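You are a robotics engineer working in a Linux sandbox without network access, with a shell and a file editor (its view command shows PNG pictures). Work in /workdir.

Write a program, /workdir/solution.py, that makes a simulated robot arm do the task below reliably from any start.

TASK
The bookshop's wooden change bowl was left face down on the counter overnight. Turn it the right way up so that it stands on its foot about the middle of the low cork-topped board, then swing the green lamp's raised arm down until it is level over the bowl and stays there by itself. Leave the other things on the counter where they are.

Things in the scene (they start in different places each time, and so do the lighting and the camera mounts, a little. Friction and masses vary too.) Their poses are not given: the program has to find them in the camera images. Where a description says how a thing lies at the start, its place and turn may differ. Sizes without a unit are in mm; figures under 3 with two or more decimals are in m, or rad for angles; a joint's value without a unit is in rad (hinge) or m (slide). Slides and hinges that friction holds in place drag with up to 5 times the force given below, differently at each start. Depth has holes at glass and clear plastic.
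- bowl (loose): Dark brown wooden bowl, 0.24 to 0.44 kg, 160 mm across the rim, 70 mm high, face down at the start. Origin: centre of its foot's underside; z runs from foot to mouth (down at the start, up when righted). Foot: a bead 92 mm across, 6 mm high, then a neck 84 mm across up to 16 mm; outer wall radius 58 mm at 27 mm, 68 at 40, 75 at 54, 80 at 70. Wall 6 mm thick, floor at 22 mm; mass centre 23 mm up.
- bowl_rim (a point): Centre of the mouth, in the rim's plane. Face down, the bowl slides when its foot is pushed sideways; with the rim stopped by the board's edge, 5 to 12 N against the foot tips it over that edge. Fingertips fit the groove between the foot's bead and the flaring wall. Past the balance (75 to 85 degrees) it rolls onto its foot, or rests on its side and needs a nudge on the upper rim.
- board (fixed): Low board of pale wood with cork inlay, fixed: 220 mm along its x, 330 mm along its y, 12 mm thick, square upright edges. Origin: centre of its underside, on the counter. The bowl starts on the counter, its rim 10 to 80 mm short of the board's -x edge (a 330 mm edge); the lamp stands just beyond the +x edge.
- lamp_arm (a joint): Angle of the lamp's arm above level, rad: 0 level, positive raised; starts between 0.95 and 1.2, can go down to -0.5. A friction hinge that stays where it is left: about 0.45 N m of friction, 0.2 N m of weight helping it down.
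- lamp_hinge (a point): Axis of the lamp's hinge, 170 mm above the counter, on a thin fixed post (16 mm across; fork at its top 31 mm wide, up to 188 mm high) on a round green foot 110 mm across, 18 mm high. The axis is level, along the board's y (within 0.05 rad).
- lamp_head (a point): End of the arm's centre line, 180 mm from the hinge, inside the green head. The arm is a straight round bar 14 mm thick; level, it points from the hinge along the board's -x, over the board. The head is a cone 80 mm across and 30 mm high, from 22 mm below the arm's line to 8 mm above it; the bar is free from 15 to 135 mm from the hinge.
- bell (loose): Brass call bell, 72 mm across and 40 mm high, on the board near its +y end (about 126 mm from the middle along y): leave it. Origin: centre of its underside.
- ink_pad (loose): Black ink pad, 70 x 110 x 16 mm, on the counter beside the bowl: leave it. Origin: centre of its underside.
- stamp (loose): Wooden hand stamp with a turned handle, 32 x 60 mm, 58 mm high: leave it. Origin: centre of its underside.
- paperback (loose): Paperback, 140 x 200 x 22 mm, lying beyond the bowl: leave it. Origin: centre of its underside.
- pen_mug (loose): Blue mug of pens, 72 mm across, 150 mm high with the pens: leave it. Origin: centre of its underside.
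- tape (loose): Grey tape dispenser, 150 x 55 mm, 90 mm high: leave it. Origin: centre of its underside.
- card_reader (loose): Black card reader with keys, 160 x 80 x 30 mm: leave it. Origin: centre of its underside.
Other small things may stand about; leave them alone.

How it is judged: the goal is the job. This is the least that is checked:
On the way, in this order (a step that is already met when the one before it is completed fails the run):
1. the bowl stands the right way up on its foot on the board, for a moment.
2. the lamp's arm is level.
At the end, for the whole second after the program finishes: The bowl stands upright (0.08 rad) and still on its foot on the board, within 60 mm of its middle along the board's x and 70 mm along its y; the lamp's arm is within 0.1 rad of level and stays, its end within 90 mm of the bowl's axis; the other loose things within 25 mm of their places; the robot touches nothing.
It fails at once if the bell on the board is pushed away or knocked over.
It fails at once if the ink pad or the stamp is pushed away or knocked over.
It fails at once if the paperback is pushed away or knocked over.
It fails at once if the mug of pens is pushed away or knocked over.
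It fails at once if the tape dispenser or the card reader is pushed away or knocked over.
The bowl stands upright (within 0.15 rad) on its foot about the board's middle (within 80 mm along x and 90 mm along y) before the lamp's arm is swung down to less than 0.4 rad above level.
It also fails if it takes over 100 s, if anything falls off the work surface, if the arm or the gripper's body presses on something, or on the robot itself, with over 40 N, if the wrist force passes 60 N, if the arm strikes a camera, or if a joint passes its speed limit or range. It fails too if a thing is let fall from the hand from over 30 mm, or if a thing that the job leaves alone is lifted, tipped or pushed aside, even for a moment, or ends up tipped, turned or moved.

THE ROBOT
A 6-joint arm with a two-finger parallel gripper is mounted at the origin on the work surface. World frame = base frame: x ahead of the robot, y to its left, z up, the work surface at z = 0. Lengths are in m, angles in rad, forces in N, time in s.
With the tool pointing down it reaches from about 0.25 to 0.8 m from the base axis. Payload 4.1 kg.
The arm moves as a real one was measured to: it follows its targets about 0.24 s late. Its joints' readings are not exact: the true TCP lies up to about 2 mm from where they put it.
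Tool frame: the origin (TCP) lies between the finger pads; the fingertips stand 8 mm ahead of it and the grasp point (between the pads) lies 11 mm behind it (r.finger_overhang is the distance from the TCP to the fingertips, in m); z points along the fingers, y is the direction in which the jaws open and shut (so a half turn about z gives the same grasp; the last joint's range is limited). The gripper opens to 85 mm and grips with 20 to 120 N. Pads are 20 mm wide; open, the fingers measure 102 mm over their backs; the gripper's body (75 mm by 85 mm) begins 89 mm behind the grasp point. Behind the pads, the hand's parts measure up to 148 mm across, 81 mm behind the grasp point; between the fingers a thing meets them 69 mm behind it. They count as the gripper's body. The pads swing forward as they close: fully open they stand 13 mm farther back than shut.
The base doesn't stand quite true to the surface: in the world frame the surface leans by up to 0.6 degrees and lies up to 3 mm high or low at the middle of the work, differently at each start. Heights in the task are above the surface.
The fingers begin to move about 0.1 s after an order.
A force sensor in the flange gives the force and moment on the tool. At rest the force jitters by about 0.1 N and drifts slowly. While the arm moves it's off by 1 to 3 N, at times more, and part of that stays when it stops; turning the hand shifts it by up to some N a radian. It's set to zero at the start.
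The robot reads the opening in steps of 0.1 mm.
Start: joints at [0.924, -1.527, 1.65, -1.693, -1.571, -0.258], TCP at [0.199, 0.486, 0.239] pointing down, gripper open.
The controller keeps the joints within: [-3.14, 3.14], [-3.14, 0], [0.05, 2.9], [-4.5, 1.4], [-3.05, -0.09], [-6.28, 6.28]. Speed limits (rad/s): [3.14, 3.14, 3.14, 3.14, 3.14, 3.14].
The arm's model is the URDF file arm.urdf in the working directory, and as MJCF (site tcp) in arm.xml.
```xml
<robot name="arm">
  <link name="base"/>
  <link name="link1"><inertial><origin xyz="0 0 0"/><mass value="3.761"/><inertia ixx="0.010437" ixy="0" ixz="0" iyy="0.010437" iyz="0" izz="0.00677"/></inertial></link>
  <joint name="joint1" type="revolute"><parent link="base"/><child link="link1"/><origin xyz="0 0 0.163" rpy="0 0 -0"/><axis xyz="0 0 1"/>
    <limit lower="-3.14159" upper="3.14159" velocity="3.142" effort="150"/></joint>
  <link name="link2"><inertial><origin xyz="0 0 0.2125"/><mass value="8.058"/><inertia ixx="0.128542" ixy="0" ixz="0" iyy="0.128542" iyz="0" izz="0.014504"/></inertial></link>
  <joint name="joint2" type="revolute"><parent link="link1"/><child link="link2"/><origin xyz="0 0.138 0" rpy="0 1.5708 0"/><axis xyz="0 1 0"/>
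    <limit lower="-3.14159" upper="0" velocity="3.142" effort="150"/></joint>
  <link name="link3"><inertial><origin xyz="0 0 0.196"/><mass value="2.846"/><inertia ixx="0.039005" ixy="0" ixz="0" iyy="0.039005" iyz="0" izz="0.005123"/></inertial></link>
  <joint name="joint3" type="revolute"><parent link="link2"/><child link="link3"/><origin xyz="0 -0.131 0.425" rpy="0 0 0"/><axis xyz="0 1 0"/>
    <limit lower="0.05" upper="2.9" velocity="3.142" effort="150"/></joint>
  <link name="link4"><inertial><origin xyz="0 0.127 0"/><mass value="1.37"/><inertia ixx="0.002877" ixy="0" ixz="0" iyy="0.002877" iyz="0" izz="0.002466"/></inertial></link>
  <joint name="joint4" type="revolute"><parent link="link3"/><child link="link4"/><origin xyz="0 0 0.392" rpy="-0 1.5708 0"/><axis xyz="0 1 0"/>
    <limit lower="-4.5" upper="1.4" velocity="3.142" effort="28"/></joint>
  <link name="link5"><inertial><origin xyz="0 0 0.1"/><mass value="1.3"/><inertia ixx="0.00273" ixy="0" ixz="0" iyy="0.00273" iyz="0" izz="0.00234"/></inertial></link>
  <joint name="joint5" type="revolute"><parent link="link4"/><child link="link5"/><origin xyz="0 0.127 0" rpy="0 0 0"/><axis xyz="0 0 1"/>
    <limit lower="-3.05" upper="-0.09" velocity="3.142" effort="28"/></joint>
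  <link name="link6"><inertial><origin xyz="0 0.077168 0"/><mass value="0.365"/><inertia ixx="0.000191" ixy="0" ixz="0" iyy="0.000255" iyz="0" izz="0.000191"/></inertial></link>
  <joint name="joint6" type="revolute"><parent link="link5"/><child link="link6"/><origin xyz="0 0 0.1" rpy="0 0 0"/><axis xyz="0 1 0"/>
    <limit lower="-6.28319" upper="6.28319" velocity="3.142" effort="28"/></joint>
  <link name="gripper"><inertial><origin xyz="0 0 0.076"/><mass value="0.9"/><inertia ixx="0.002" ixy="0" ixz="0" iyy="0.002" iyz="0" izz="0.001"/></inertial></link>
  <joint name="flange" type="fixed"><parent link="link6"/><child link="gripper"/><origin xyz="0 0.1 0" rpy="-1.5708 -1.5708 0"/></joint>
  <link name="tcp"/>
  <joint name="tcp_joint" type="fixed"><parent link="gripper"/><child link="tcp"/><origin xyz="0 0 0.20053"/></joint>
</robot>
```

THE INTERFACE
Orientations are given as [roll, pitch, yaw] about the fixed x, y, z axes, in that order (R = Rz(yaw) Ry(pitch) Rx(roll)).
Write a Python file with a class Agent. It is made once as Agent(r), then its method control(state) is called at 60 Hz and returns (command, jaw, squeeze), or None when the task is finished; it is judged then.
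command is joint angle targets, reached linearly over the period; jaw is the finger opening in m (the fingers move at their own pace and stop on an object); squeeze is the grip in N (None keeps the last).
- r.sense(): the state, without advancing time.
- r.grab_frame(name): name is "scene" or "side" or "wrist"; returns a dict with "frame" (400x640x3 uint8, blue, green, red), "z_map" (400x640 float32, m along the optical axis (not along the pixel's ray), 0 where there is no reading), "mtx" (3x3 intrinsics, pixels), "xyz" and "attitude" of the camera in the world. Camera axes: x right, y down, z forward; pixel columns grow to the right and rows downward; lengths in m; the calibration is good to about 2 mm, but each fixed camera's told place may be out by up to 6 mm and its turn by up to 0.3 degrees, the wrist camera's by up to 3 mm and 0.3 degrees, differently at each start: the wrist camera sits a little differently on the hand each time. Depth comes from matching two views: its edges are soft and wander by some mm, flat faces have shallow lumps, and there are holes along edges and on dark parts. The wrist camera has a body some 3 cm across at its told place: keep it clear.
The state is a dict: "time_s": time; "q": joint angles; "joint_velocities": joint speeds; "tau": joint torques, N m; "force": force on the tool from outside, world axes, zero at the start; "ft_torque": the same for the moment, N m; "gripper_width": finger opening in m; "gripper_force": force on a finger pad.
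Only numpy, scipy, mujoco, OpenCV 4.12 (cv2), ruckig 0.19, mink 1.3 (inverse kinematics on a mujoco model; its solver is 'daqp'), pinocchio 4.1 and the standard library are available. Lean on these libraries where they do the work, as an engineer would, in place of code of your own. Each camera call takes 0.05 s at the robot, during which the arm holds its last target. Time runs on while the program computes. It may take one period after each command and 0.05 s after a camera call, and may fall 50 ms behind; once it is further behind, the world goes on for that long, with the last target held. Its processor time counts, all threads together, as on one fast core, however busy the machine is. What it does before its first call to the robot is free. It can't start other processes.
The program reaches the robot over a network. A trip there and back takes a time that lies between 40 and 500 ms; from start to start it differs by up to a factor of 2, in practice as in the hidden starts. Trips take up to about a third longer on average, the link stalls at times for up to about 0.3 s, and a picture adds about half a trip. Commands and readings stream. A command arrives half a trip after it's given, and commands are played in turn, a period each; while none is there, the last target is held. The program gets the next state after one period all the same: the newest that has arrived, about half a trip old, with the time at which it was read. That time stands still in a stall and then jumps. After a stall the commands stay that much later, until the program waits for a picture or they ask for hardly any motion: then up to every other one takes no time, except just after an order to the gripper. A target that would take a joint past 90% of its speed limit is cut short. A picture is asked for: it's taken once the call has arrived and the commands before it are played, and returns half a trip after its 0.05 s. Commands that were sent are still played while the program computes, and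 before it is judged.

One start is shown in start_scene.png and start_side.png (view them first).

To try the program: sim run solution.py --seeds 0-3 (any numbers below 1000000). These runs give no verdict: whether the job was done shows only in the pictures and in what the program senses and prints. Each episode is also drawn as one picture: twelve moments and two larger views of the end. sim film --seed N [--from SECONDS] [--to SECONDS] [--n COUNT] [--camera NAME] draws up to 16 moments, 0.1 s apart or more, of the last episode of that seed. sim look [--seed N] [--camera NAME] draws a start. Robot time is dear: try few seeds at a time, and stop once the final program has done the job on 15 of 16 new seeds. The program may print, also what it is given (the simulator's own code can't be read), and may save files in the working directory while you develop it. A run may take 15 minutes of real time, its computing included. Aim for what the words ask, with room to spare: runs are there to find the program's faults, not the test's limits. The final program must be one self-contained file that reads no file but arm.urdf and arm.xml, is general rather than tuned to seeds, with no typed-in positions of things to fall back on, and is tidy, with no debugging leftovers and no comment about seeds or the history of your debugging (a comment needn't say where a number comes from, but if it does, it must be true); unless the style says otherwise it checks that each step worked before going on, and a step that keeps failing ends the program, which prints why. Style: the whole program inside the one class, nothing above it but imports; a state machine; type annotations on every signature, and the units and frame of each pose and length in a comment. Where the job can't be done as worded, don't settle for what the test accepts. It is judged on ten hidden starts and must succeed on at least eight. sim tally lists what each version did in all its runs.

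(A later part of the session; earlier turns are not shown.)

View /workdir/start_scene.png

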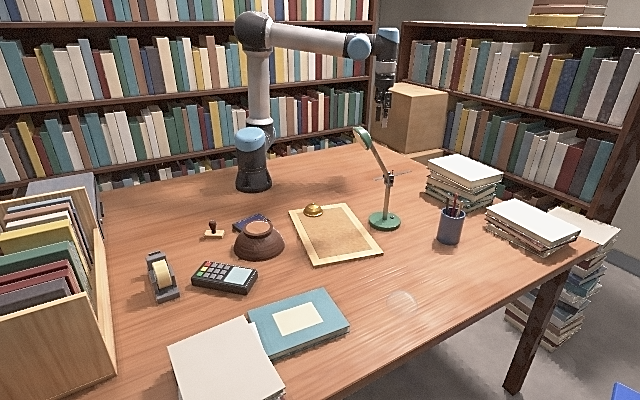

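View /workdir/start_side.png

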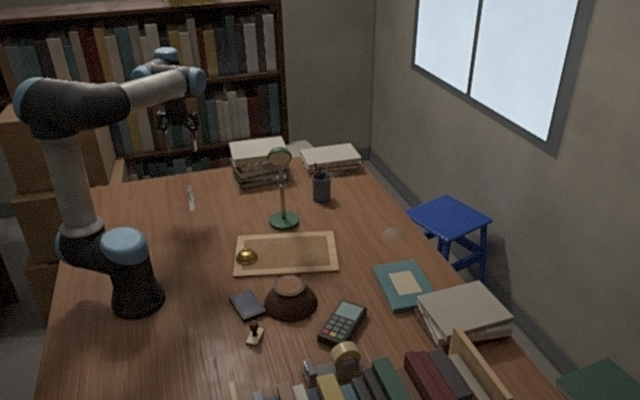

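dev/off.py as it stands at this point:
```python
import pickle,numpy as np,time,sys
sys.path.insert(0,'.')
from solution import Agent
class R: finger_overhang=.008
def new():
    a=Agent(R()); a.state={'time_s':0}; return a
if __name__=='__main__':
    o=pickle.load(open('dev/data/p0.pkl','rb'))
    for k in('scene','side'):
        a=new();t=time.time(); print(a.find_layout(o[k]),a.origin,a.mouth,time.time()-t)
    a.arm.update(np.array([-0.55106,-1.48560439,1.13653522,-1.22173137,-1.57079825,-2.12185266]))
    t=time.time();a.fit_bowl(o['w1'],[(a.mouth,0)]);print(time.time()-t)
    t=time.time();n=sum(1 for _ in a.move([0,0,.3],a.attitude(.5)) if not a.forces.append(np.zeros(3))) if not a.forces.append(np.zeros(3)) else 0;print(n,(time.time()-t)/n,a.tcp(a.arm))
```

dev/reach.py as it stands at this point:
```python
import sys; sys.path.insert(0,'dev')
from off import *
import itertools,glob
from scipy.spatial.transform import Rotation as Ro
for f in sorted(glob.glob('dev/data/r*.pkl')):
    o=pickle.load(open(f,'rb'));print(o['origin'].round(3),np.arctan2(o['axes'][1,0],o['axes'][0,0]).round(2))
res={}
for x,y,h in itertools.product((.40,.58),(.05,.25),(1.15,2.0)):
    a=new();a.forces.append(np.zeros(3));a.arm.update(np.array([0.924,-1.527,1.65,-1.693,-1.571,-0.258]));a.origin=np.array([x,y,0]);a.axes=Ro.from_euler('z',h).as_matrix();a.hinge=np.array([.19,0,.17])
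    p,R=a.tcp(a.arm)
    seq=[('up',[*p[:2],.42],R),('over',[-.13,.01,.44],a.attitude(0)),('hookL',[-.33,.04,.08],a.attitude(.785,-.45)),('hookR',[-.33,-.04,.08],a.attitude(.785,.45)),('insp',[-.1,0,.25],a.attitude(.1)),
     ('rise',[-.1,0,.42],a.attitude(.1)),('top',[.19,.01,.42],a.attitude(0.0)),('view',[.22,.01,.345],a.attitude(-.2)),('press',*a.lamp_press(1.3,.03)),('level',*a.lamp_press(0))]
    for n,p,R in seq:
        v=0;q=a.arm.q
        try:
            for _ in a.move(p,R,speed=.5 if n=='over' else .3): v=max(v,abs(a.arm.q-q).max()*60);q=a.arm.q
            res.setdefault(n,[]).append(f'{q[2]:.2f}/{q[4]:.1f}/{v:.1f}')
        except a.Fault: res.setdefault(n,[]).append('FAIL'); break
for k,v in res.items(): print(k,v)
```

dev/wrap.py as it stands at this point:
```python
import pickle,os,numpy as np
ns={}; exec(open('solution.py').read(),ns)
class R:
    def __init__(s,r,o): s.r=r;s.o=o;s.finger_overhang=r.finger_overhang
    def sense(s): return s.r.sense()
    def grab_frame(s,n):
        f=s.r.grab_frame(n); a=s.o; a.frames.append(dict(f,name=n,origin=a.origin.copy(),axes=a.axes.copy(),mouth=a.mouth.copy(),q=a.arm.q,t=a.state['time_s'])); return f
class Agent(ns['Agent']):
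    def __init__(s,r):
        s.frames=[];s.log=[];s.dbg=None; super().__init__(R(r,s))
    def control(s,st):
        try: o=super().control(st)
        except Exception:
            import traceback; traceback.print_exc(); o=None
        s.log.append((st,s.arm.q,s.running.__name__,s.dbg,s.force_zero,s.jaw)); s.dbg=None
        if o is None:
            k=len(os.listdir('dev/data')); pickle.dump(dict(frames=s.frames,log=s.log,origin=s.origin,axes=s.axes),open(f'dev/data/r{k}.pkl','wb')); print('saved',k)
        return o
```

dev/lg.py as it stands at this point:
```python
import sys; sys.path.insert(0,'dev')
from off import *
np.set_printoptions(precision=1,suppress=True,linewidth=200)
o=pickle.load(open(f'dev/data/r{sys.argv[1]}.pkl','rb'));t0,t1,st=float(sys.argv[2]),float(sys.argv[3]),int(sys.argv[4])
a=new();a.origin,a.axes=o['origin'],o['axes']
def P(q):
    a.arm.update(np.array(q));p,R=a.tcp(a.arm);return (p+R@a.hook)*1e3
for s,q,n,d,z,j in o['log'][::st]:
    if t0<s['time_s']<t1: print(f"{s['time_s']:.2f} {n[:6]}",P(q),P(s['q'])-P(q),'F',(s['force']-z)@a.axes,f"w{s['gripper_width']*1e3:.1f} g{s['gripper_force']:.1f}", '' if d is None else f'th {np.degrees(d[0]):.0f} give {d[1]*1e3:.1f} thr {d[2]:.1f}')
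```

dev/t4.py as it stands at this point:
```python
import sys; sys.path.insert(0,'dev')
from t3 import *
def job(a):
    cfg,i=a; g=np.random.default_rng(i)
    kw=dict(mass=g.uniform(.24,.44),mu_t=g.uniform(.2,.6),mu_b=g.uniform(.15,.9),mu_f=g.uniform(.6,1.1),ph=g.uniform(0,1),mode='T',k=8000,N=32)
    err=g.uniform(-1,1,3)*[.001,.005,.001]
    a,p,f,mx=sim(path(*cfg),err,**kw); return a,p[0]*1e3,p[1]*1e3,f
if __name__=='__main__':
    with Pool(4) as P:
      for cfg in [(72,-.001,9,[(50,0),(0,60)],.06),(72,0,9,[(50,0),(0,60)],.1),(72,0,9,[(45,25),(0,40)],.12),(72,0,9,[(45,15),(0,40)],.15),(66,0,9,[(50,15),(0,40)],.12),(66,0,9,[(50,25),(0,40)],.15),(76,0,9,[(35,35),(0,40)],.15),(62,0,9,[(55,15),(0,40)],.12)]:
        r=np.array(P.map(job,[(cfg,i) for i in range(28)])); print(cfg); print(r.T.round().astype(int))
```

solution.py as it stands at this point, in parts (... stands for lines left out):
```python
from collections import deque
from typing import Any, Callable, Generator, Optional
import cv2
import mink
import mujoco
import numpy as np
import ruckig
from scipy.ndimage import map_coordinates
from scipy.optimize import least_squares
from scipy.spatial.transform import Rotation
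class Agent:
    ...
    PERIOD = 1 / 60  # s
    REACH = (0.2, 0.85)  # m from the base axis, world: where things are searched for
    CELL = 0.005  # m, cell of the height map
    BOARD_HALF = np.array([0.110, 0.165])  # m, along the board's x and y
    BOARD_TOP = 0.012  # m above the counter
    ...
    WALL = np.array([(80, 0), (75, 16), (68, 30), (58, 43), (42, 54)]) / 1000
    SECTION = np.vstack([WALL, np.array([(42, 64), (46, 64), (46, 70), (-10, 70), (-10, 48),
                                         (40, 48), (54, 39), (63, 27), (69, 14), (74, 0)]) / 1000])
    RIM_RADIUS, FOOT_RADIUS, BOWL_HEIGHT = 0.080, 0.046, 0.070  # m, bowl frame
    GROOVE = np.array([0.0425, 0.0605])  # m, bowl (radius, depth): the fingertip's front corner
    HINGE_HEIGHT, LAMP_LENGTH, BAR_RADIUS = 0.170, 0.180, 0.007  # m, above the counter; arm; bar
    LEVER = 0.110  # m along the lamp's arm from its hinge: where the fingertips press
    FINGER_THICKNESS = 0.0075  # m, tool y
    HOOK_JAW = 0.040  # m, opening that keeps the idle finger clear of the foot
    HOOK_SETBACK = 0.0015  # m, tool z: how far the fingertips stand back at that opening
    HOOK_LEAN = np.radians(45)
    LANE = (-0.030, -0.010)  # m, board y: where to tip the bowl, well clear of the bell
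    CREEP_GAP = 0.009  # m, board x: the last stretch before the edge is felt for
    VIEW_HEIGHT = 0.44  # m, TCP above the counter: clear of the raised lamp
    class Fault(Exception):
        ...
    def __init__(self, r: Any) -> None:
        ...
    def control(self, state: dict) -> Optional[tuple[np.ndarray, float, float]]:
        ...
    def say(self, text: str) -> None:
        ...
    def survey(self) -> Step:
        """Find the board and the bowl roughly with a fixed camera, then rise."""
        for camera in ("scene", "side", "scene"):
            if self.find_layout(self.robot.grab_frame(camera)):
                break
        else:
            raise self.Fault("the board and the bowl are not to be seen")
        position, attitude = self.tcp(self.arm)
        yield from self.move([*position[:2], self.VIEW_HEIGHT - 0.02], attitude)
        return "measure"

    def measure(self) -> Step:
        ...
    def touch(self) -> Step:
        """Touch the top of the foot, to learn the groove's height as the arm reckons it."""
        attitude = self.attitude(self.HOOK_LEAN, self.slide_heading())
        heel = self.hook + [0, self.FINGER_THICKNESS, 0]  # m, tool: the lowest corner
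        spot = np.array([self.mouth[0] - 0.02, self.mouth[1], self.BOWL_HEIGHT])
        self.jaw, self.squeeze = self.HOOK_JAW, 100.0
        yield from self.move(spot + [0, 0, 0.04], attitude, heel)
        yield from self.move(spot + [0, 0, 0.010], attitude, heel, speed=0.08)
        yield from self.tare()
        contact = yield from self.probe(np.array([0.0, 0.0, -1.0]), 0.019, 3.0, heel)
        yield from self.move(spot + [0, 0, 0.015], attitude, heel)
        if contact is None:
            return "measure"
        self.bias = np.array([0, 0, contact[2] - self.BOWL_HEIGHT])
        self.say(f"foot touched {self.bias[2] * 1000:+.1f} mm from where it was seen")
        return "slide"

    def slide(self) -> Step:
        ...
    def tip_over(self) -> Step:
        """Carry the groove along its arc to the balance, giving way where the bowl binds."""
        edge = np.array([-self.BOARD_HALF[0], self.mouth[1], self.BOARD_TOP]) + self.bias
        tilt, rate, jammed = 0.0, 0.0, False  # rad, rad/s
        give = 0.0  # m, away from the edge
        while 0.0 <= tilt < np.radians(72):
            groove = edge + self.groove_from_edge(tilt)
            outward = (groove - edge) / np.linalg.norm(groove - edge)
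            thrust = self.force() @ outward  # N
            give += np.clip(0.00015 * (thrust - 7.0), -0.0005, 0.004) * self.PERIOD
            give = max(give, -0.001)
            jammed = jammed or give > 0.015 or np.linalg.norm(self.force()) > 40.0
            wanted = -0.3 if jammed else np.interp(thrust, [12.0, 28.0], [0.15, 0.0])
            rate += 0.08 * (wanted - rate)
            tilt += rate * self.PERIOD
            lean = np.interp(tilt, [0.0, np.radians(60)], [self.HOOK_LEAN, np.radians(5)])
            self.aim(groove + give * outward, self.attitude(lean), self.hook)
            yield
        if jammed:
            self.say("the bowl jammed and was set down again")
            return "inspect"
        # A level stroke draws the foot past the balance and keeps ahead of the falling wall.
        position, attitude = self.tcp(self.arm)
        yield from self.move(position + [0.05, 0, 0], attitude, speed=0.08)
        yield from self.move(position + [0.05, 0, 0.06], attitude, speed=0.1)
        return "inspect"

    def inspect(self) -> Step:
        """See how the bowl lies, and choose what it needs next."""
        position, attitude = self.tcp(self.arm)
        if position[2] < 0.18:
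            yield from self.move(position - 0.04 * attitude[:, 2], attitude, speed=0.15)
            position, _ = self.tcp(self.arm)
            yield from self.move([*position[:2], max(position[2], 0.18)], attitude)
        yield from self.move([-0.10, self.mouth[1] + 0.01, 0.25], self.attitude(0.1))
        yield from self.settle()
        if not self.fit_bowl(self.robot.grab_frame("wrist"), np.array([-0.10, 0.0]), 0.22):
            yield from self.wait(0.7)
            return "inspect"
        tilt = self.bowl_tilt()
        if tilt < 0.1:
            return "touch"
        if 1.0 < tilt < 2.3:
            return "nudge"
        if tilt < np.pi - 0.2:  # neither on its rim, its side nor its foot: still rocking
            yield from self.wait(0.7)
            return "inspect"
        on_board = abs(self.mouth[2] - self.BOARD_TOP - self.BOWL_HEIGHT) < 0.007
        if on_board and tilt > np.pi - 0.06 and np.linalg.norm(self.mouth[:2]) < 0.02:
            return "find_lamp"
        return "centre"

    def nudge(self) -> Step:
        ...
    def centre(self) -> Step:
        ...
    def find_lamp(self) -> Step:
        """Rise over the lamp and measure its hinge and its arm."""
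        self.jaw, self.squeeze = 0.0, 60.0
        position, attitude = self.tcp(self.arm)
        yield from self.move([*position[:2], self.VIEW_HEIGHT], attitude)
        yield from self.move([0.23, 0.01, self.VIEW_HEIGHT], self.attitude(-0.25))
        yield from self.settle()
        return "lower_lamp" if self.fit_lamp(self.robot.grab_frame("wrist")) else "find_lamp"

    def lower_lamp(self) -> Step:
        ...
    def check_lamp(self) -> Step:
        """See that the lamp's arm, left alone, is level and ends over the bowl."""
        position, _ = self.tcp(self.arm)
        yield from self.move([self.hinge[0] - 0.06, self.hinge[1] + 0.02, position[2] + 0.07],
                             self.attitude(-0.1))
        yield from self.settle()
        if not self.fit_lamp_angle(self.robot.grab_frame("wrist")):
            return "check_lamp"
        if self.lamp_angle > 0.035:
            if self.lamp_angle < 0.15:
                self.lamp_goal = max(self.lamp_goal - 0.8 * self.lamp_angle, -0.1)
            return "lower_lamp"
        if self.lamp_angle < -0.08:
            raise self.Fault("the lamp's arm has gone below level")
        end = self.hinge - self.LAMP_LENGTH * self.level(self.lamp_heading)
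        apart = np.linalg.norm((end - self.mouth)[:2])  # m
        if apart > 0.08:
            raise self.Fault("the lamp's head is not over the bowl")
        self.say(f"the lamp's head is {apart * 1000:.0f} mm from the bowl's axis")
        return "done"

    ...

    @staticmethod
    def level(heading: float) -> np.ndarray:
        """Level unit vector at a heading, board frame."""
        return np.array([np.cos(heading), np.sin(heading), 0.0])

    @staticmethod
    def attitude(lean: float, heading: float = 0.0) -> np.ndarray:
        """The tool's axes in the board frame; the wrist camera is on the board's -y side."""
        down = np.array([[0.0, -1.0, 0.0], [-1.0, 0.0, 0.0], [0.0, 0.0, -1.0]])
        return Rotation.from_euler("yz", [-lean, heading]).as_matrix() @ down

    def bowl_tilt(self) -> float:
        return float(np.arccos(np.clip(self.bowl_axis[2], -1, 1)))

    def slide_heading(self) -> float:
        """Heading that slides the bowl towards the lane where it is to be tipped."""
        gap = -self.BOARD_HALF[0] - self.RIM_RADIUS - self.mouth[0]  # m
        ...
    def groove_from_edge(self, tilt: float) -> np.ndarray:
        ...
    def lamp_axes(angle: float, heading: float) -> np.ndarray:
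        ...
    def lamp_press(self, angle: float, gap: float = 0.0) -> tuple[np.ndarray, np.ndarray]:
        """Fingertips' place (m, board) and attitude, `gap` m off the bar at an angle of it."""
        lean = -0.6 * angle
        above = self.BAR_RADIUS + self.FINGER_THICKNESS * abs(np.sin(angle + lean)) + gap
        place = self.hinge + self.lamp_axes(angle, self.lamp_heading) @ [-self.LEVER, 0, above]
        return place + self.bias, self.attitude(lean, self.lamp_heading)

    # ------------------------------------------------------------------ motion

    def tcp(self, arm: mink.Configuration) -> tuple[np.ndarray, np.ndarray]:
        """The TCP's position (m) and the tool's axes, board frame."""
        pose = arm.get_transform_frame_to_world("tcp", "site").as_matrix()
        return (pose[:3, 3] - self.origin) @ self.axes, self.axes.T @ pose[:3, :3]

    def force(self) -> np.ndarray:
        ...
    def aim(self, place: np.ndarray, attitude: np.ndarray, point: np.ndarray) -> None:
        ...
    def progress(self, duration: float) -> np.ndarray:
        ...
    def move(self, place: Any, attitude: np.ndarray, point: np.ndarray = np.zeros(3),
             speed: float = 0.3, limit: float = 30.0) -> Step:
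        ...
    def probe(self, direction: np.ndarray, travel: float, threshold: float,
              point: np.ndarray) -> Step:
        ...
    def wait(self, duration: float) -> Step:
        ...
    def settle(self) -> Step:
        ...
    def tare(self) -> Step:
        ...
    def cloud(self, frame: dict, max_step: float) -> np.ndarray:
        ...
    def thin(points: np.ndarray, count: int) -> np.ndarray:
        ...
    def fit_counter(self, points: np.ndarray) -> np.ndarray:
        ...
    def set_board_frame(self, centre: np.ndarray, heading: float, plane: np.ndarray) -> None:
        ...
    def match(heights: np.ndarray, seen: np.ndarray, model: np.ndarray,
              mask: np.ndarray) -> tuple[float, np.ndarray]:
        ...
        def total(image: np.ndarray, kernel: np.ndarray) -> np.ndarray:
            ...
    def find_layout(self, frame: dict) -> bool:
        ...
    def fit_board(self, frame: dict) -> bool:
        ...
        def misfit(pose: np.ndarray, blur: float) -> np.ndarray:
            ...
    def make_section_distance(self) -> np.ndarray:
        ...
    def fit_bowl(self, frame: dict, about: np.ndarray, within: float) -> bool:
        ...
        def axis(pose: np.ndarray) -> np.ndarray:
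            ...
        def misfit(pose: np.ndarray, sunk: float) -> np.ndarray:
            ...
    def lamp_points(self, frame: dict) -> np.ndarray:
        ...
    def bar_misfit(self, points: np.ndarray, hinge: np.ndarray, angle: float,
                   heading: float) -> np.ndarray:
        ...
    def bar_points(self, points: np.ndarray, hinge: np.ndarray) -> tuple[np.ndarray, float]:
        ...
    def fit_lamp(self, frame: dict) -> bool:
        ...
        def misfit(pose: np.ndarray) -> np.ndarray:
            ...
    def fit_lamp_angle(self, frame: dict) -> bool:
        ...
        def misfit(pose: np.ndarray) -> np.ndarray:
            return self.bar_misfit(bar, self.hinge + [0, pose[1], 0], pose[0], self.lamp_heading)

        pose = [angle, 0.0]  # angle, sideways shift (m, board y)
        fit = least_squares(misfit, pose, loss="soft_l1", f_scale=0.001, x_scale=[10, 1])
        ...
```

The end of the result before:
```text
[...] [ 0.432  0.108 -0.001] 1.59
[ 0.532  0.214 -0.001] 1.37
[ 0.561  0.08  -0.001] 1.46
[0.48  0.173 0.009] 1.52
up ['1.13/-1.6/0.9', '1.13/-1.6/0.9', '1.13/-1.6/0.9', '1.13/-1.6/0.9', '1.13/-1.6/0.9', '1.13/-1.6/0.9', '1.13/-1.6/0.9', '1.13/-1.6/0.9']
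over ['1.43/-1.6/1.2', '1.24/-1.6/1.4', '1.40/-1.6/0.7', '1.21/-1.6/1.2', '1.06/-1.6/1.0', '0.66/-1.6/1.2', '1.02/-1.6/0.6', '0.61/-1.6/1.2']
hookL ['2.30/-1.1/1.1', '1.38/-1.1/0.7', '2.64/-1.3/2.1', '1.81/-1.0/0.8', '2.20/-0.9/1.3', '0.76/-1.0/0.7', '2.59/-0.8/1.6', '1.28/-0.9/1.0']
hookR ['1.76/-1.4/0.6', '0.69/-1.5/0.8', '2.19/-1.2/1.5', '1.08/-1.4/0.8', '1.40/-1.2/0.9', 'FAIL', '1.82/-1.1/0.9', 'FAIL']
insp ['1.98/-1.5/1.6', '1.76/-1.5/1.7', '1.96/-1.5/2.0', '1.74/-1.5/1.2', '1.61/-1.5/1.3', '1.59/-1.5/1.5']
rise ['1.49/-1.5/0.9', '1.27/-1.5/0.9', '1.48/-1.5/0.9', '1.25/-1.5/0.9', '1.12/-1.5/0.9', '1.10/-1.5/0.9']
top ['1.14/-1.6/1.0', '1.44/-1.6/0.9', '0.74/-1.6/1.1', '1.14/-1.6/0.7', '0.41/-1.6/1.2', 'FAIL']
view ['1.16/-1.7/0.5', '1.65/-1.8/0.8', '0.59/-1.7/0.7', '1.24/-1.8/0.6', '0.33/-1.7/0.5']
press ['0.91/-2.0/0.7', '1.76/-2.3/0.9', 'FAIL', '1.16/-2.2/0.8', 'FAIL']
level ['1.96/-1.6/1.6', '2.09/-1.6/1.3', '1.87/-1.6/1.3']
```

```bash
cd /workdir; python3 - <<'E'
s=open('solution.py').read()
def rep(a,b):
    global s
    assert s.count(a)==1,a
    s=s.replace(a,b)
def between(a,b,new):
    global s
    i=s.index(a);j=s.index(b,i); s=s[:i]+new+s[j:]
rep("tilt < np.radians(72)","tilt < np.radians(61)")
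rep("""position + [0.05, 0, 0], attitude, speed=0.08)
        yield from self.move(position + [0.05, 0, 0.06]""","""position + [0.072, 0, -0.003], attitude, speed=0.09)
        yield from self.move(position + [0.072, 0, 0.06]""")
rep("-1.0]), 0.019, 3.0","-1.0]), 0.022, 3.0")
rep('''        yield from self.move([*position[:2], self.VIEW_HEIGHT], attitude)
        yield from self.move([0.23, 0.01, self.VIEW_HEIGHT], self.attitude(-0.25))
''','''        yield from self.move([position[0], 0.04, self.VIEW_HEIGHT], self.attitude(0.1, side=0.35))
        yield from self.move([0.19, 0.04, self.VIEW_HEIGHT - 0.01], self.attitude(0.0, side=0.35))
        yield from self.move([0.22, 0.03, 0.345], self.attitude(-0.25, side=0.35))
''')
rep('''        position, attitude = self.tcp(self.arm)
        yield from self.move([position[0], 0.04''','''        position, _ = self.tcp(self.arm)
        yield from self.move([position[0], 0.04''')
between("    def attitude(","    def bowl_tilt",'''    def attitude(lean: float, heading: float = 0.0, side: float = 0.0) -> np.ndarray:
        """The tool's axes in the board frame; the wrist camera is on the board's -y side.

        `side` leans the wrist towards the board's +y, the robot's side, to gain reach.
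        """
        down = np.array([[0.0, -1.0, 0.0], [-1.0, 0.0, 0.0], [0.0, 0.0, -1.0]])
        return Rotation.from_euler("xyz", [-side, -lean, heading]).as_matrix() @ down

''')
between("        lean = -0.6 * angle","    # ------------------------------------------------------------------ motion",'''        lean = 0.4 * angle  # against the bar
        above = self.BAR_RADIUS + self.FINGER_THICKNESS * abs(np.sin(lean)) + gap  # m
        # The bar is round, so the hand may roll about it towards the robot, which gains reach.
        bar = (self.lamp_axes(angle, self.lamp_heading)
               @ Rotation.from_euler("x", -0.35 * max(angle, 0.0)).as_matrix())
        return self.hinge + bar @ [-self.LEVER, 0, above] + self.bias, bar @ self.attitude(lean)

''')
rep("""            return self.bar_misfit(bar, self.hinge + [0, pose[1], 0], pose[0], self.lamp_heading)

        pose = [angle, 0.0]  # angle, sideways shift (m, board y)
        fit = least_squares(misfit, pose, loss="soft_l1", f_scale=0.001, x_scale=[10, 1])""","""            return self.bar_misfit(bar, self.hinge + [0, *pose[1:]], pose[0], self.lamp_heading)

        pose = [angle, 0.0, 0.0]  # angle, and the hinge's apparent shift (m, board y and z)
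        fit = least_squares(misfit, pose, loss="soft_l1", f_scale=0.001, x_scale=[10, 1, 1])""")
open('solution.py','w').write(s)
E
cat > dev/reach.py <<'E'
import sys; sys.path.insert(0,'dev')
from off import *
from scipy.spatial.transform import Rotation as Ro
res={};g=np.random.default_rng(0)
for i in range(100):
    x,y,h,gap,la=g.uniform([.40,.05,1.22,.01,.95],[.58,.24,1.92,.08,1.2])
    a=new();a.forces.append(np.zeros(3));a.arm.update(np.array([0.924,-1.527,1.65,-1.693,-1.571,-0.258]));a.origin=np.array([x,y,0]);a.axes=Ro.from_euler('z',h).as_matrix();a.hinge=np.array([.19,0,.17])
    p,R=a.tcp(a.arm);a.mouth=np.array([-.19-gap,g.uniform(-.03,.03),0]);hd=a.slide_heading()
    seq=[('up',[*p[:2],.42],R),('over',[-.13,.01,.44],a.attitude(0)),('touch',a.mouth+[-.01,0,.13],a.attitude(.785,hd)),('hook',a.mouth-.05*a.level(hd)+[0,0,.08],a.attitude(.785,hd)),('insp',[-.1,0,.25],a.attitude(.1)),
     ('rise',[-.1,0.04,.44],a.attitude(.1,side=.35)),('top',[.19,.04,.43],a.attitude(0.0,side=.35)),('view',[.22,.03,.345],a.attitude(-.25,side=.35)),('press',*a.lamp_press(la+.1,.03)),('level',*a.lamp_press(0)),('chk',[.13,.02,.295],a.attitude(-.1))]
    for n,p,R in seq:
        v=0;q=a.arm.q
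        try:
            for _ in a.move(p,R,speed=.5 if n=='over' else .3): v=max(v,abs(a.arm.q-q).max()*60);q=a.arm.q
            res.setdefault(n,[]).append((q[2],q[4],v))
        except a.Fault: print('FAIL',n,x,y,h,gap); break
for k,v in res.items(): print(k,np.min(v,0).round(2),np.max(v,0).round(2))
print(a.lamp_press(1.1))
E
python3 dev/reach.py
sed -i 's/for cfg in \[.*\]:$/for cfg in [(72,-.001,9,[(50,0),(0,60)],.06),(61,-.001,9,[(72,-3),(0,60)],.09),(61,-.001,9,[(72,0),(0,60)],.09),(61,-.001,9,[(72,-3),(0,60)],.12)]:/; s/mu_t=g.uniform(.2,.6),mu_b=g.uniform(.15,.9)/mu_t=g.uniform(.15,.5),mu_b=g.uniform(.15,.7)/' dev/t4.py; python3 dev/t4.py
```

```text
FAIL press 0.5669363071524207 0.2339059760856828 1.2302944134757585 0.07045480631719031
up [ 1.13 -1.57  0.94] [ 1.13 -1.57  0.94]
over [ 0.8  -1.57  0.7 ] [ 1.42 -1.57  1.42]
touch [ 0.94 -1.22  0.62] [ 2.48 -0.79  1.55]
hook [ 0.88 -1.24  0.25] [ 2.56 -0.81  0.63]
insp [ 1.39 -1.49  0.72] [ 1.96 -1.47  1.58]
rise [ 1.33 -1.62  0.44] [ 1.72 -1.23  0.54]
top [ 0.66 -1.85  0.72] [ 1.68 -1.53  1.46]
view [ 0.4  -2.    0.59] [ 1.83 -1.86  1.  ]
press [ 0.63 -2.38  0.46] [ 1.96 -2.2   0.83]
level [ 1.44 -1.57  0.9 ] [ 2.03 -1.57  1.26]
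chk [ 1.03 -1.67  0.65] [ 1.77 -1.64  1.09]
(array([0.14852481, 0.00382865, 0.27231852]), array([[ 0.33470107, -0.76220489, -0.55409287],
       [-0.92679843, -0.15996546, -0.33978775],
       [ 0.17035217,  0.62725972, -0.75995091]]))
(72, -0.001, 9, [(50, 0), (0, 60)], 0.06)
[[107 107 107 107 107 107 107 107 107 107 107 107 107 107 107 107 107 107 107 107 107 107 107 107 107 107 107 107]
 [ 30  36  34  33  38  36  36  38  36  34  31  37  37  37  36  38  36  29  38  38  36  37  31  36  37  25  34  33]
 [  5   1  -2   0  -1   3 -20   0  -1   2   1  -4  -2   1  -6  11  -4   3  15   1  -9   2  -2   4  -2  20  -8  -8]
 [  5  10  20  12  14  18  11   9   9  15  13  10  14  14  11  14   8   8   9   6   8  11   9  11  14   6  11   9]]
(61, -0.001, 9, [(72, -3), (0, 60)], 0.09)
[[107 107 107 107 107 107 107 107 107 107 107 107 107 107 107 107 107 107 107 107 107 107 107 107 107 107 107 107]
 [ 36  38  34  33  37  37  37  39  38  38  33  36  37  36  33  38  36  33  38  37  36  36  34  37  36  27  34  35]
 [  4   1   0   0  -1  21  -6   0  -1   2   1  -4   1  -1  22  12  -1  -1  -5   1  -2  16  -3  -9  -2   4   4  -6]
 [ 10  13  18  15  17  17  17   9  14   7   6  15  20  22  10  19   8  12  15  11   7  20   5  14  16   9  13  16]]
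(61, -0.001, 9, [(72, 0), (0, 60)], 0.09)
[[107 107 107 107 107 107 107 107 107 107 107 107 107 107 107 107 107 107 107 107 107 107 107 107 107 107 107 107]
 [ 35  37  35  36  37  38  37  37  37  37  34  36  37  37  36  37  37  35  37  37  37  37  35  35  37  28  35  37]
 [  1   1  -1   0   5 -13   0   0  -1   2   1  -2   2   5   0  13 -22 -25  13   1  -3  -1  -2  -1  -1 -25   3  -5]
 [  8  12  15  13  14  15  13   5   9   7   5  14  14  14   6  12   7   9  11   7   4  11  17  14  14   5  15  12]]
(61, -0.001, 9, [(72, -3), (0, 60)], 0.12)
[[107 107 107 107 107 107 107 107 107 107 107 107 107 107 107 107 107 107 107 107 107 107 107 107 107 107 107 107]
 [ 35  37  37  37  38  37  37  37  38  37  36  36  35  37  37  37  36  33  38  38  37  38  35  36  36  29  35  32]
 [ -6   1 -13   0   3  31   2   0  -1   3   1   1   3  -5  11   7 -14  -1  19   1  -5  -5   0 -12   0 -21   3 -34]
 [  7  15  17  13  19  18  18  12  18   7   6  12  21  18   9  17   5  11  13  12   5  19  14  15  16   7  14  15]]
```

```bash
cd /workdir; sed -i 's/position + \[0.072, 0, -0.003\]/position + [0.072, 0, -0.001]/' solution.py; sim run dev/wrap.py --seeds 4,7
```

```text
seed 4: ran (60.98 s, 0.65 s of it while the program computed)
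  peaks (forces smoothed over 0.04 s; joint_speed as a share of its limit): {'wrist_N': 10.45, 'joint_speed': 0.37}
  printed:
      1.5 s  measure
      3.8 s  bowl: mouth at [-210.    2.    1.] mm, tilt 0 degrees
      3.8 s  touch
      9.5 s  foot touched +3.3 mm from where it was seen
      9.5 s  slide
     18.0 s  edge touched +2.3 mm from where it was seen
     18.0 s  tip
     27.4 s  inspect
     28.6 s  bowl: mouth at [-152.   -6.   76.] mm, tilt 106 degrees
     28.6 s  nudge
     32.9 s  inspect
     35.3 s  bowl: mouth at [-42.  -3.  83.] mm, tilt 180 degrees
     35.3 s  centre
     42.4 s  inspect
     44.9 s  bowl: mouth at [-1. -2. 83.] mm, tilt 180 degrees
     44.9 s  find_lamp
     48.7 s  lamp: hinge at [192. -10. 170.] mm, arm at 1.13 rad
     48.7 s  lower_lamp
     58.1 s  check_lamp
     59.5 s  lamp: arm at +0.001 rad
     59.5 s  the lamp's head is 13 mm from the bowl's axis
     59.5 s  done
    saved 8
seed 7: ran (62.45 s, 0.62 s of it while the program computed)
  peaks (forces smoothed over 0.04 s; joint_speed as a share of its limit): {'wrist_N': 14.17, 'joint_speed': 0.35}
  printed:
      1.4 s  measure
      3.8 s  bowl: mouth at [-215.   -3.   -0.] mm, tilt 1 degrees
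      3.8 s  touch
     11.3 s  foot touched -3.7 mm from where it was seen
     11.3 s  slide
     20.0 s  edge touched +2.5 mm from where it was seen
     20.0 s  tip
     29.4 s  inspect
     30.6 s  bowl: mouth at [-149.   -7.   74.] mm, tilt 106 degrees
     30.6 s  nudge
     34.8 s  inspect
     37.2 s  bowl: mouth at [-40.  -8.  82.] mm, tilt 180 degrees
     37.2 s  centre
     44.2 s  inspect
     46.8 s  bowl: mouth at [-2. -1. 82.] mm, tilt 179 degrees
     46.8 s  find_lamp
     50.7 s  lamp: hinge at [191.  11. 170.] mm, arm at 1.02 rad
     50.7 s  lower_lamp
     59.5 s  check_lamp
     60.9 s  lamp: arm at -0.010 rad
     60.9 s  the lamp's head is 14 mm from the bowl's axis
     60.9 s  done
    saved 7
seed 4 drawn, picture: /workdir/pics/film_9_4.png
seed 7 drawn, picture: /workdir/pics/film_9_7.png
2 run
```

View /workdir/pics/film_9_4.png

```bash
cd /workdir; sim film --seed 7 --from 46 --to 61 --n 12 --camera scene; python3 dev/lg.py 7 51 60 20; python3 dev/lg.py 8 38.5 43 15; python3 dev/lg.py 8 25 27 4
```

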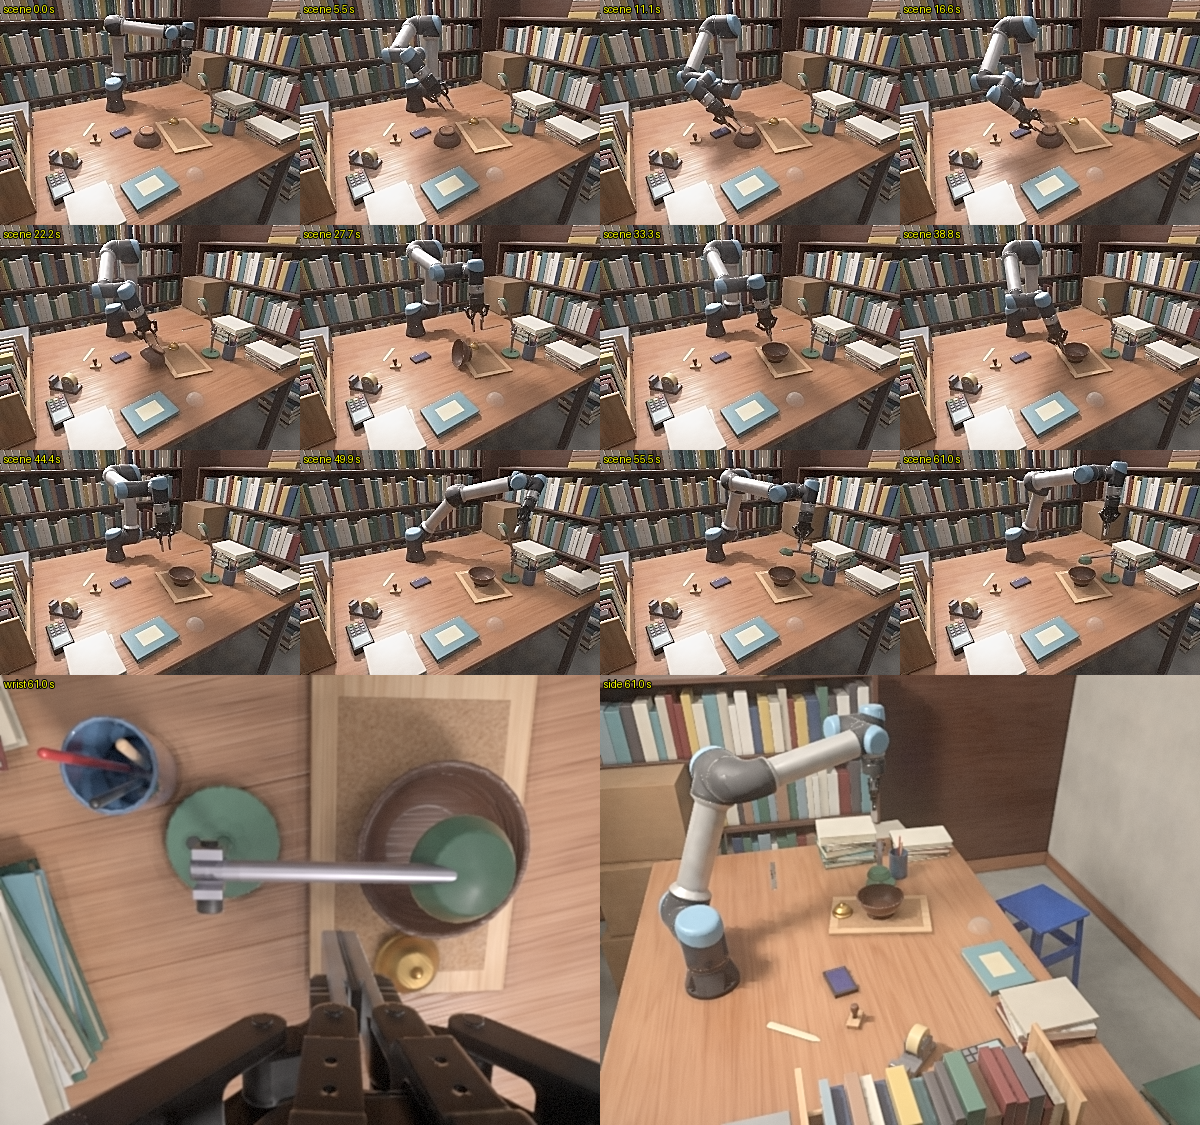

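```text
picture: /workdir/pics/part_2_7.png
51.12 lower_ [194.4  27.  337.8] [4.7 0.8 6.3] F [1.8 0.6 3.7] w0.0 g0.0 
51.45 lower_ [172.8  23.3 307.3] [21.   3.6 30. ] F [2.4 0.8 3.3] w0.0 g0.0 
51.78 lower_ [164.9  22.  295.4] [ 9.9  2.  14.7] F [ 3.5 -0.2  3.3] w0.0 g0.0 
52.11 lower_ [155.9  17.3 291. ] [9.8 4.8 5.6] F [3.9 0.4 3.2] w0.0 g0.0 
52.45 lower_ [141.9   9.9 284. ] [14.7  7.6  7.3] F [3.8 0.2 3.1] w0.0 g0.0 
52.79 lower_ [139.8   9.2 283.1] [4.  1.7 1.9] F [ 3.5 -0.   2.9] w0.0 g0.0 
53.12 lower_ [132.6   8.9 279.6] [7.1 0.4 3.3] F [4.6 0.6 3.4] w0.0 g0.0 
53.45 lower_ [124.6   8.5 275.2] [8.7 0.4 4.7] F [3.7 0.3 3. ] w0.0 g0.0 
53.78 lower_ [117.    8.2 270.2] [8.9 0.4 5.8] F [9.7 1.  7.4] w-0.0 g3.6 
54.12 lower_ [109.8   7.8 264.7] [8.7 0.6 6.5] F [9.3 2.8 7.7] w-0.0 g3.9 
54.45 lower_ [103.    7.5 258.7] [8.3 0.7 7. ] F [8.8 5.2 7.9] w-0.0 g4.3 
54.78 lower_ [ 96.7   7.1 252.1] [7.8 0.9 7.5] F [7.3 7.1 8.1] w-0.0 g4.5 
55.12 lower_ [ 90.8   6.8 245.2] [7.9 1.1 8.7] F [7.1 9.  8.4] w-0.0 g4.6 
55.39 lower_ [ 85.4   6.5 237.8] [ 9.3  1.3 11.5] F [ 6.5 10.8  9.5] w-0.0 g4.7 
55.78 lower_ [ 80.6   6.1 230.1] [ 7.7  1.4 10.9] F [ 6.  11.3  8.5] w-0.0 g4.6 
56.11 lower_ [ 76.4   5.8 222. ] [ 7.   1.3 11.6] F [ 6.6 11.   8.8] w-0.0 g4.4 
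56.45 lower_ [ 72.7   5.5 213.6] [ 6.1  1.3 11.9] F [5.7 9.7 8.1] w-0.0 g4.1 
56.78 lower_ [ 69.7   5.2 205. ] [ 5.2  1.2 12.3] F [5.3 9.  8.7] w-0.0 g3.9 
57.12 lower_ [ 67.2   4.9 196.2] [ 4.4  1.1 12.6] F [5.8 8.1 8.8] w-0.0 g3.7 
57.45 lower_ [ 65.4   4.6 187.2] [ 3.4  1.  12.9] F [5.  6.2 8.3] w-0.0 g3.6 
57.79 lower_ [ 64.3   4.4 178.2] [ 2.5  0.9 12.9] F [5.  6.6 8.9] w-0.0 g3.4 
58.12 lower_ [ 64.    4.3 174.8] [1.3 0.6 7.6] F [4.9 5.4 9. ] w-0.0 g3.4 
58.46 lower_ [ 64.    4.3 174.8] [0.7 0.4 1.4] F [4.2 5.2 9.3] w-0.0 g3.4 
58.78 lower_ [ 64.    4.3 174.8] [0.7 0.4 0.6] F [4.1 5.3 9.1] w-0.0 g3.4 
59.11 lower_ [ 64.    4.3 190.6] [  0.6   0.3 -15.2] F [3.4 1.5 5.1] w0.0 g1.4 
59.46 lower_ [ 64.    4.3 214.4] [  0.   -0.  -24.3] F [ 0.8 -0.6  1.5] w0.0 g0.0 
59.79 check_ [ 76.3  11.2 233.6] [-12.2  -7.1 -22.5] F [ 1.  -0.9  1.6] w0.0 g0.0 
38.51 centre [-129.5   -3.2   63.8] [ 0.1 -0.   0.1] F [-3.1  1.3  4.9] w5.4 g8.8 
38.76 centre [-129.5   -3.2   63.8] [ 0.3 -0.2  0.4] F [1.2 0.4 4.2] w2.3 g42.3 
39.02 centre [-129.5   -3.2   63.8] [ 0.3 -0.2  0.4] F [1.3 0.4 4.1] w2.3 g42.3 
39.27 centre [-129.5   -3.2   66.5] [ 0.3 -0.2 -2.3] F [1.7 0.3 3.9] w2.3 g42.2 
39.51 centre [-129.5   -3.2   70. ] [ 0.3 -0.1 -4.3] F [ 2.3 -0.3  1.1] w2.3 g40.5 
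39.77 centre [-127.2   -3.    70. ] [-2.3 -0.1 -1.2] F [ 1.7 -0.4 -2.8] w2.3 g39.2 
40.02 centre [-116.1   -2.2   70. ] [-12.   -0.7  -0.4] F [ 0.7 -0.1 -3.7] w2.3 g39.2 
40.19 centre [-103.7   -1.2   70. ] [-19.1  -1.2  -0.3] F [ 0.7 -0.2 -4.1] w2.3 g39.2 
40.52 centre [-91.8  -0.3  70. ] [-19.1  -1.2  -0.3] F [ 0.2 -0.4 -3.9] w2.3 g39.2 
40.77 centre [-87.9  -0.   70. ] [-13.   -0.8  -0.3] F [ 0.8 -0.6 -3.9] w2.3 g39.2 
41.02 centre [-87.9   0.   68.4] [-3.6 -0.   1.2] F [ 1.1 -0.2 -3.7] w2.3 g39.2 
41.26 centre [-87.9   0.   64.5] [-0.7  0.1  4.6] F [ 0.3 -0.5 -2.7] w2.3 g39.4 
41.52 centre [-87.9   0.   64. ] [-0.1 -0.1  2.4] F [-0.6 -0.2  2.3] w2.3 g40.5 
41.77 centre [-87.9   0.   64. ] [ 0.  -0.3  0.7] F [-1.   0.2  4.4] w2.3 g41.7 
42.01 centre [-87.9   0.   64. ] [ 0.  -0.1  0.2] F [ 0.9 -0.3  0.3] w9.4 g0.0 
42.26 centre [-87.9   0.   64. ] [-0.  0.  0.] F [ 1.  -0.3  0.4] w35.0 g0.0 
42.51 inspec [-89.3   0.   67.9] [ 1.4  0.  -3.9] F [ 1.  -0.4  0.3] w35.0 g0.0 
42.76 inspec [-98.7   0.   93.7] [  9.9   0.1 -27.3] F [ 1.4 -0.8 -0.7] w35.0 g0.0 
25.01 tip_ov [-129.8   -3.2  138.5] [-7.3 -0.2 -0.8] F [-0.  -0.4  2.3] w40.0 g1.4 
25.08 tip_ov [-128.7   -3.2  138.6] [-7.2 -0.2 -0.7] F [ 0.4 -0.7  1.8] w40.0 g1.3 
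25.14 tip_ov [-127.6   -3.2  138.7] [-7.3 -0.2 -0.6] F [ 0.9 -0.7  2. ] w40.0 g1.3 
25.21 tip_ov [-126.4   -3.2  138.7] [-7.3 -0.2 -0.6] F [ 1.2 -0.9  2.1] w40.0 g1.3 
25.27 tip_ov [-125.6   -3.2  138.8] [-7.  -0.2 -0.5] F [ 1.  -0.3  1.8] w40.0 g1.3 
25.35 tip_ov [-125.2   -3.2  138.8] [-6.  -0.2 -0.3] F [ 0.8 -0.9  1.7] w40.0 g1.2 
25.41 tip_ov [-123.7   -3.2  138.8] [-6.6 -0.2 -0.2] F [ 1.1 -0.5  1.8] w40.0 g1.2 
25.48 tip_ov [-120.6   -3.2  138.7] [-8.3 -0.2  0. ] F [ 0.9 -0.6  1.4] w40.0 g1.1 
25.55 tip_ov [-116.    -3.2  138.7] [-11.9  -0.2   0.2] F [ 0.9 -0.8  1.6] w40.0 g1.1 
25.61 tip_ov [-110.3   -3.2  138.6] [-16.7  -0.2   0.3] F [ 1.2 -0.9  1.6] w40.0 g1.1 
25.68 tip_ov [-104.4   -3.2  138.5] [-21.4  -0.2   0.4] F [ 1.2 -0.9  1.9] w40.0 g1.2 
25.75 tip_ov [-98.5  -3.2 138.4] [-25.7  -0.2   0.6] F [ 0.8 -0.6  2.2] w40.0 g1.3 
25.81 tip_ov [-92.5  -3.2 138.3] [-29.4  -0.3   0.7] F [ 1.  -0.7  2.6] w40.0 g1.4 
25.88 tip_ov [-86.6  -3.2 138.3] [-31.8  -0.3   0.7] F [ 1.1 -0.7  2.5] w40.0 g1.3 
25.94 tip_ov [-80.7  -3.2 138.2] [-33.4  -0.3   0.7] F [ 1.5 -1.   1.2] w40.0 g0.8 
26.02 tip_ov [-74.8  -3.2 138.1] [-33.8  -0.2   0.6] F [ 1.4 -0.  -0.3] w40.0 g0.0 
26.08 tip_ov [-68.9  -3.2 138. ] [-34.3  -0.1   0.5] F [ 1.2 -0.9 -0.2] w40.0 g0.0 
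26.14 tip_ov [-63.2  -3.2 137.9] [-35.1  -0.1   0.5] F [ 2.8 -0.6 -0.6] w40.0 g0.3 
26.22 tip_ov [-58.5  -3.2 137.9] [-33.3  -0.1   0.4] F [ 1.3  0.2 -1. ] w40.0 g0.0 
26.27 tip_ov [-55.5  -3.2 137.8] [-31.4  -0.1   0.4] F [ 1.4 -0.2 -1.1] w40.0 g0.2 
26.34 tip_ov [-53.9  -3.2 137.8] [-27.1  -0.2   0.4] F [ 1.7  0.5 -1.3] w40.0 g0.0 
26.41 tip_ov [-53.6  -3.2 137.8] [-21.7  -0.2   0.3] F [ 1.4  0.  -1.1] w40.0 g0.0 
26.48 tip_ov [-53.6  -3.2 137.9] [-16.2  -0.1   0.2] F [ 1.6  0.4 -0.7] w40.0 g0.0 
26.54 tip_ov [-53.6  -3.2 138.8] [-11.3  -0.1  -0.8] F [ 1.6 -0.1 -0.7] w40.0 g0.0 
26.62 tip_ov [-53.6  -3.2 141.5] [-7.  -0.1 -3.5] F [ 2.  -0.  -0.2] w40.0 g0.0 
26.68 tip_ov [-53.6  -3.2 145.8] [-4.6 -0.  -7.9] F [ 2.  -0.5 -0.7] w40.0 g0.0 
26.74 tip_ov [-53.6  -3.2 151.8] [ -2.8   0.  -13.8] F [ 1.9 -0.3 -0.9] w40.0 g0.0 
26.82 tip_ov [-53.6  -3.2 158.4] [ -1.6   0.  -19.6] F [ 1.7 -0.1 -1.1] w40.0 g0.0 
26.88 tip_ov [-53.6  -3.2 165. ] [ -0.9   0.1 -24.4] F [ 1.9  0.2 -0.8] w40.0 g0.0 
26.95 tip_ov [-53.6  -3.2 171.6] [ -0.6   0.1 -28.1] F [ 1.8  0.  -1.2] w40.0 g0.0
```

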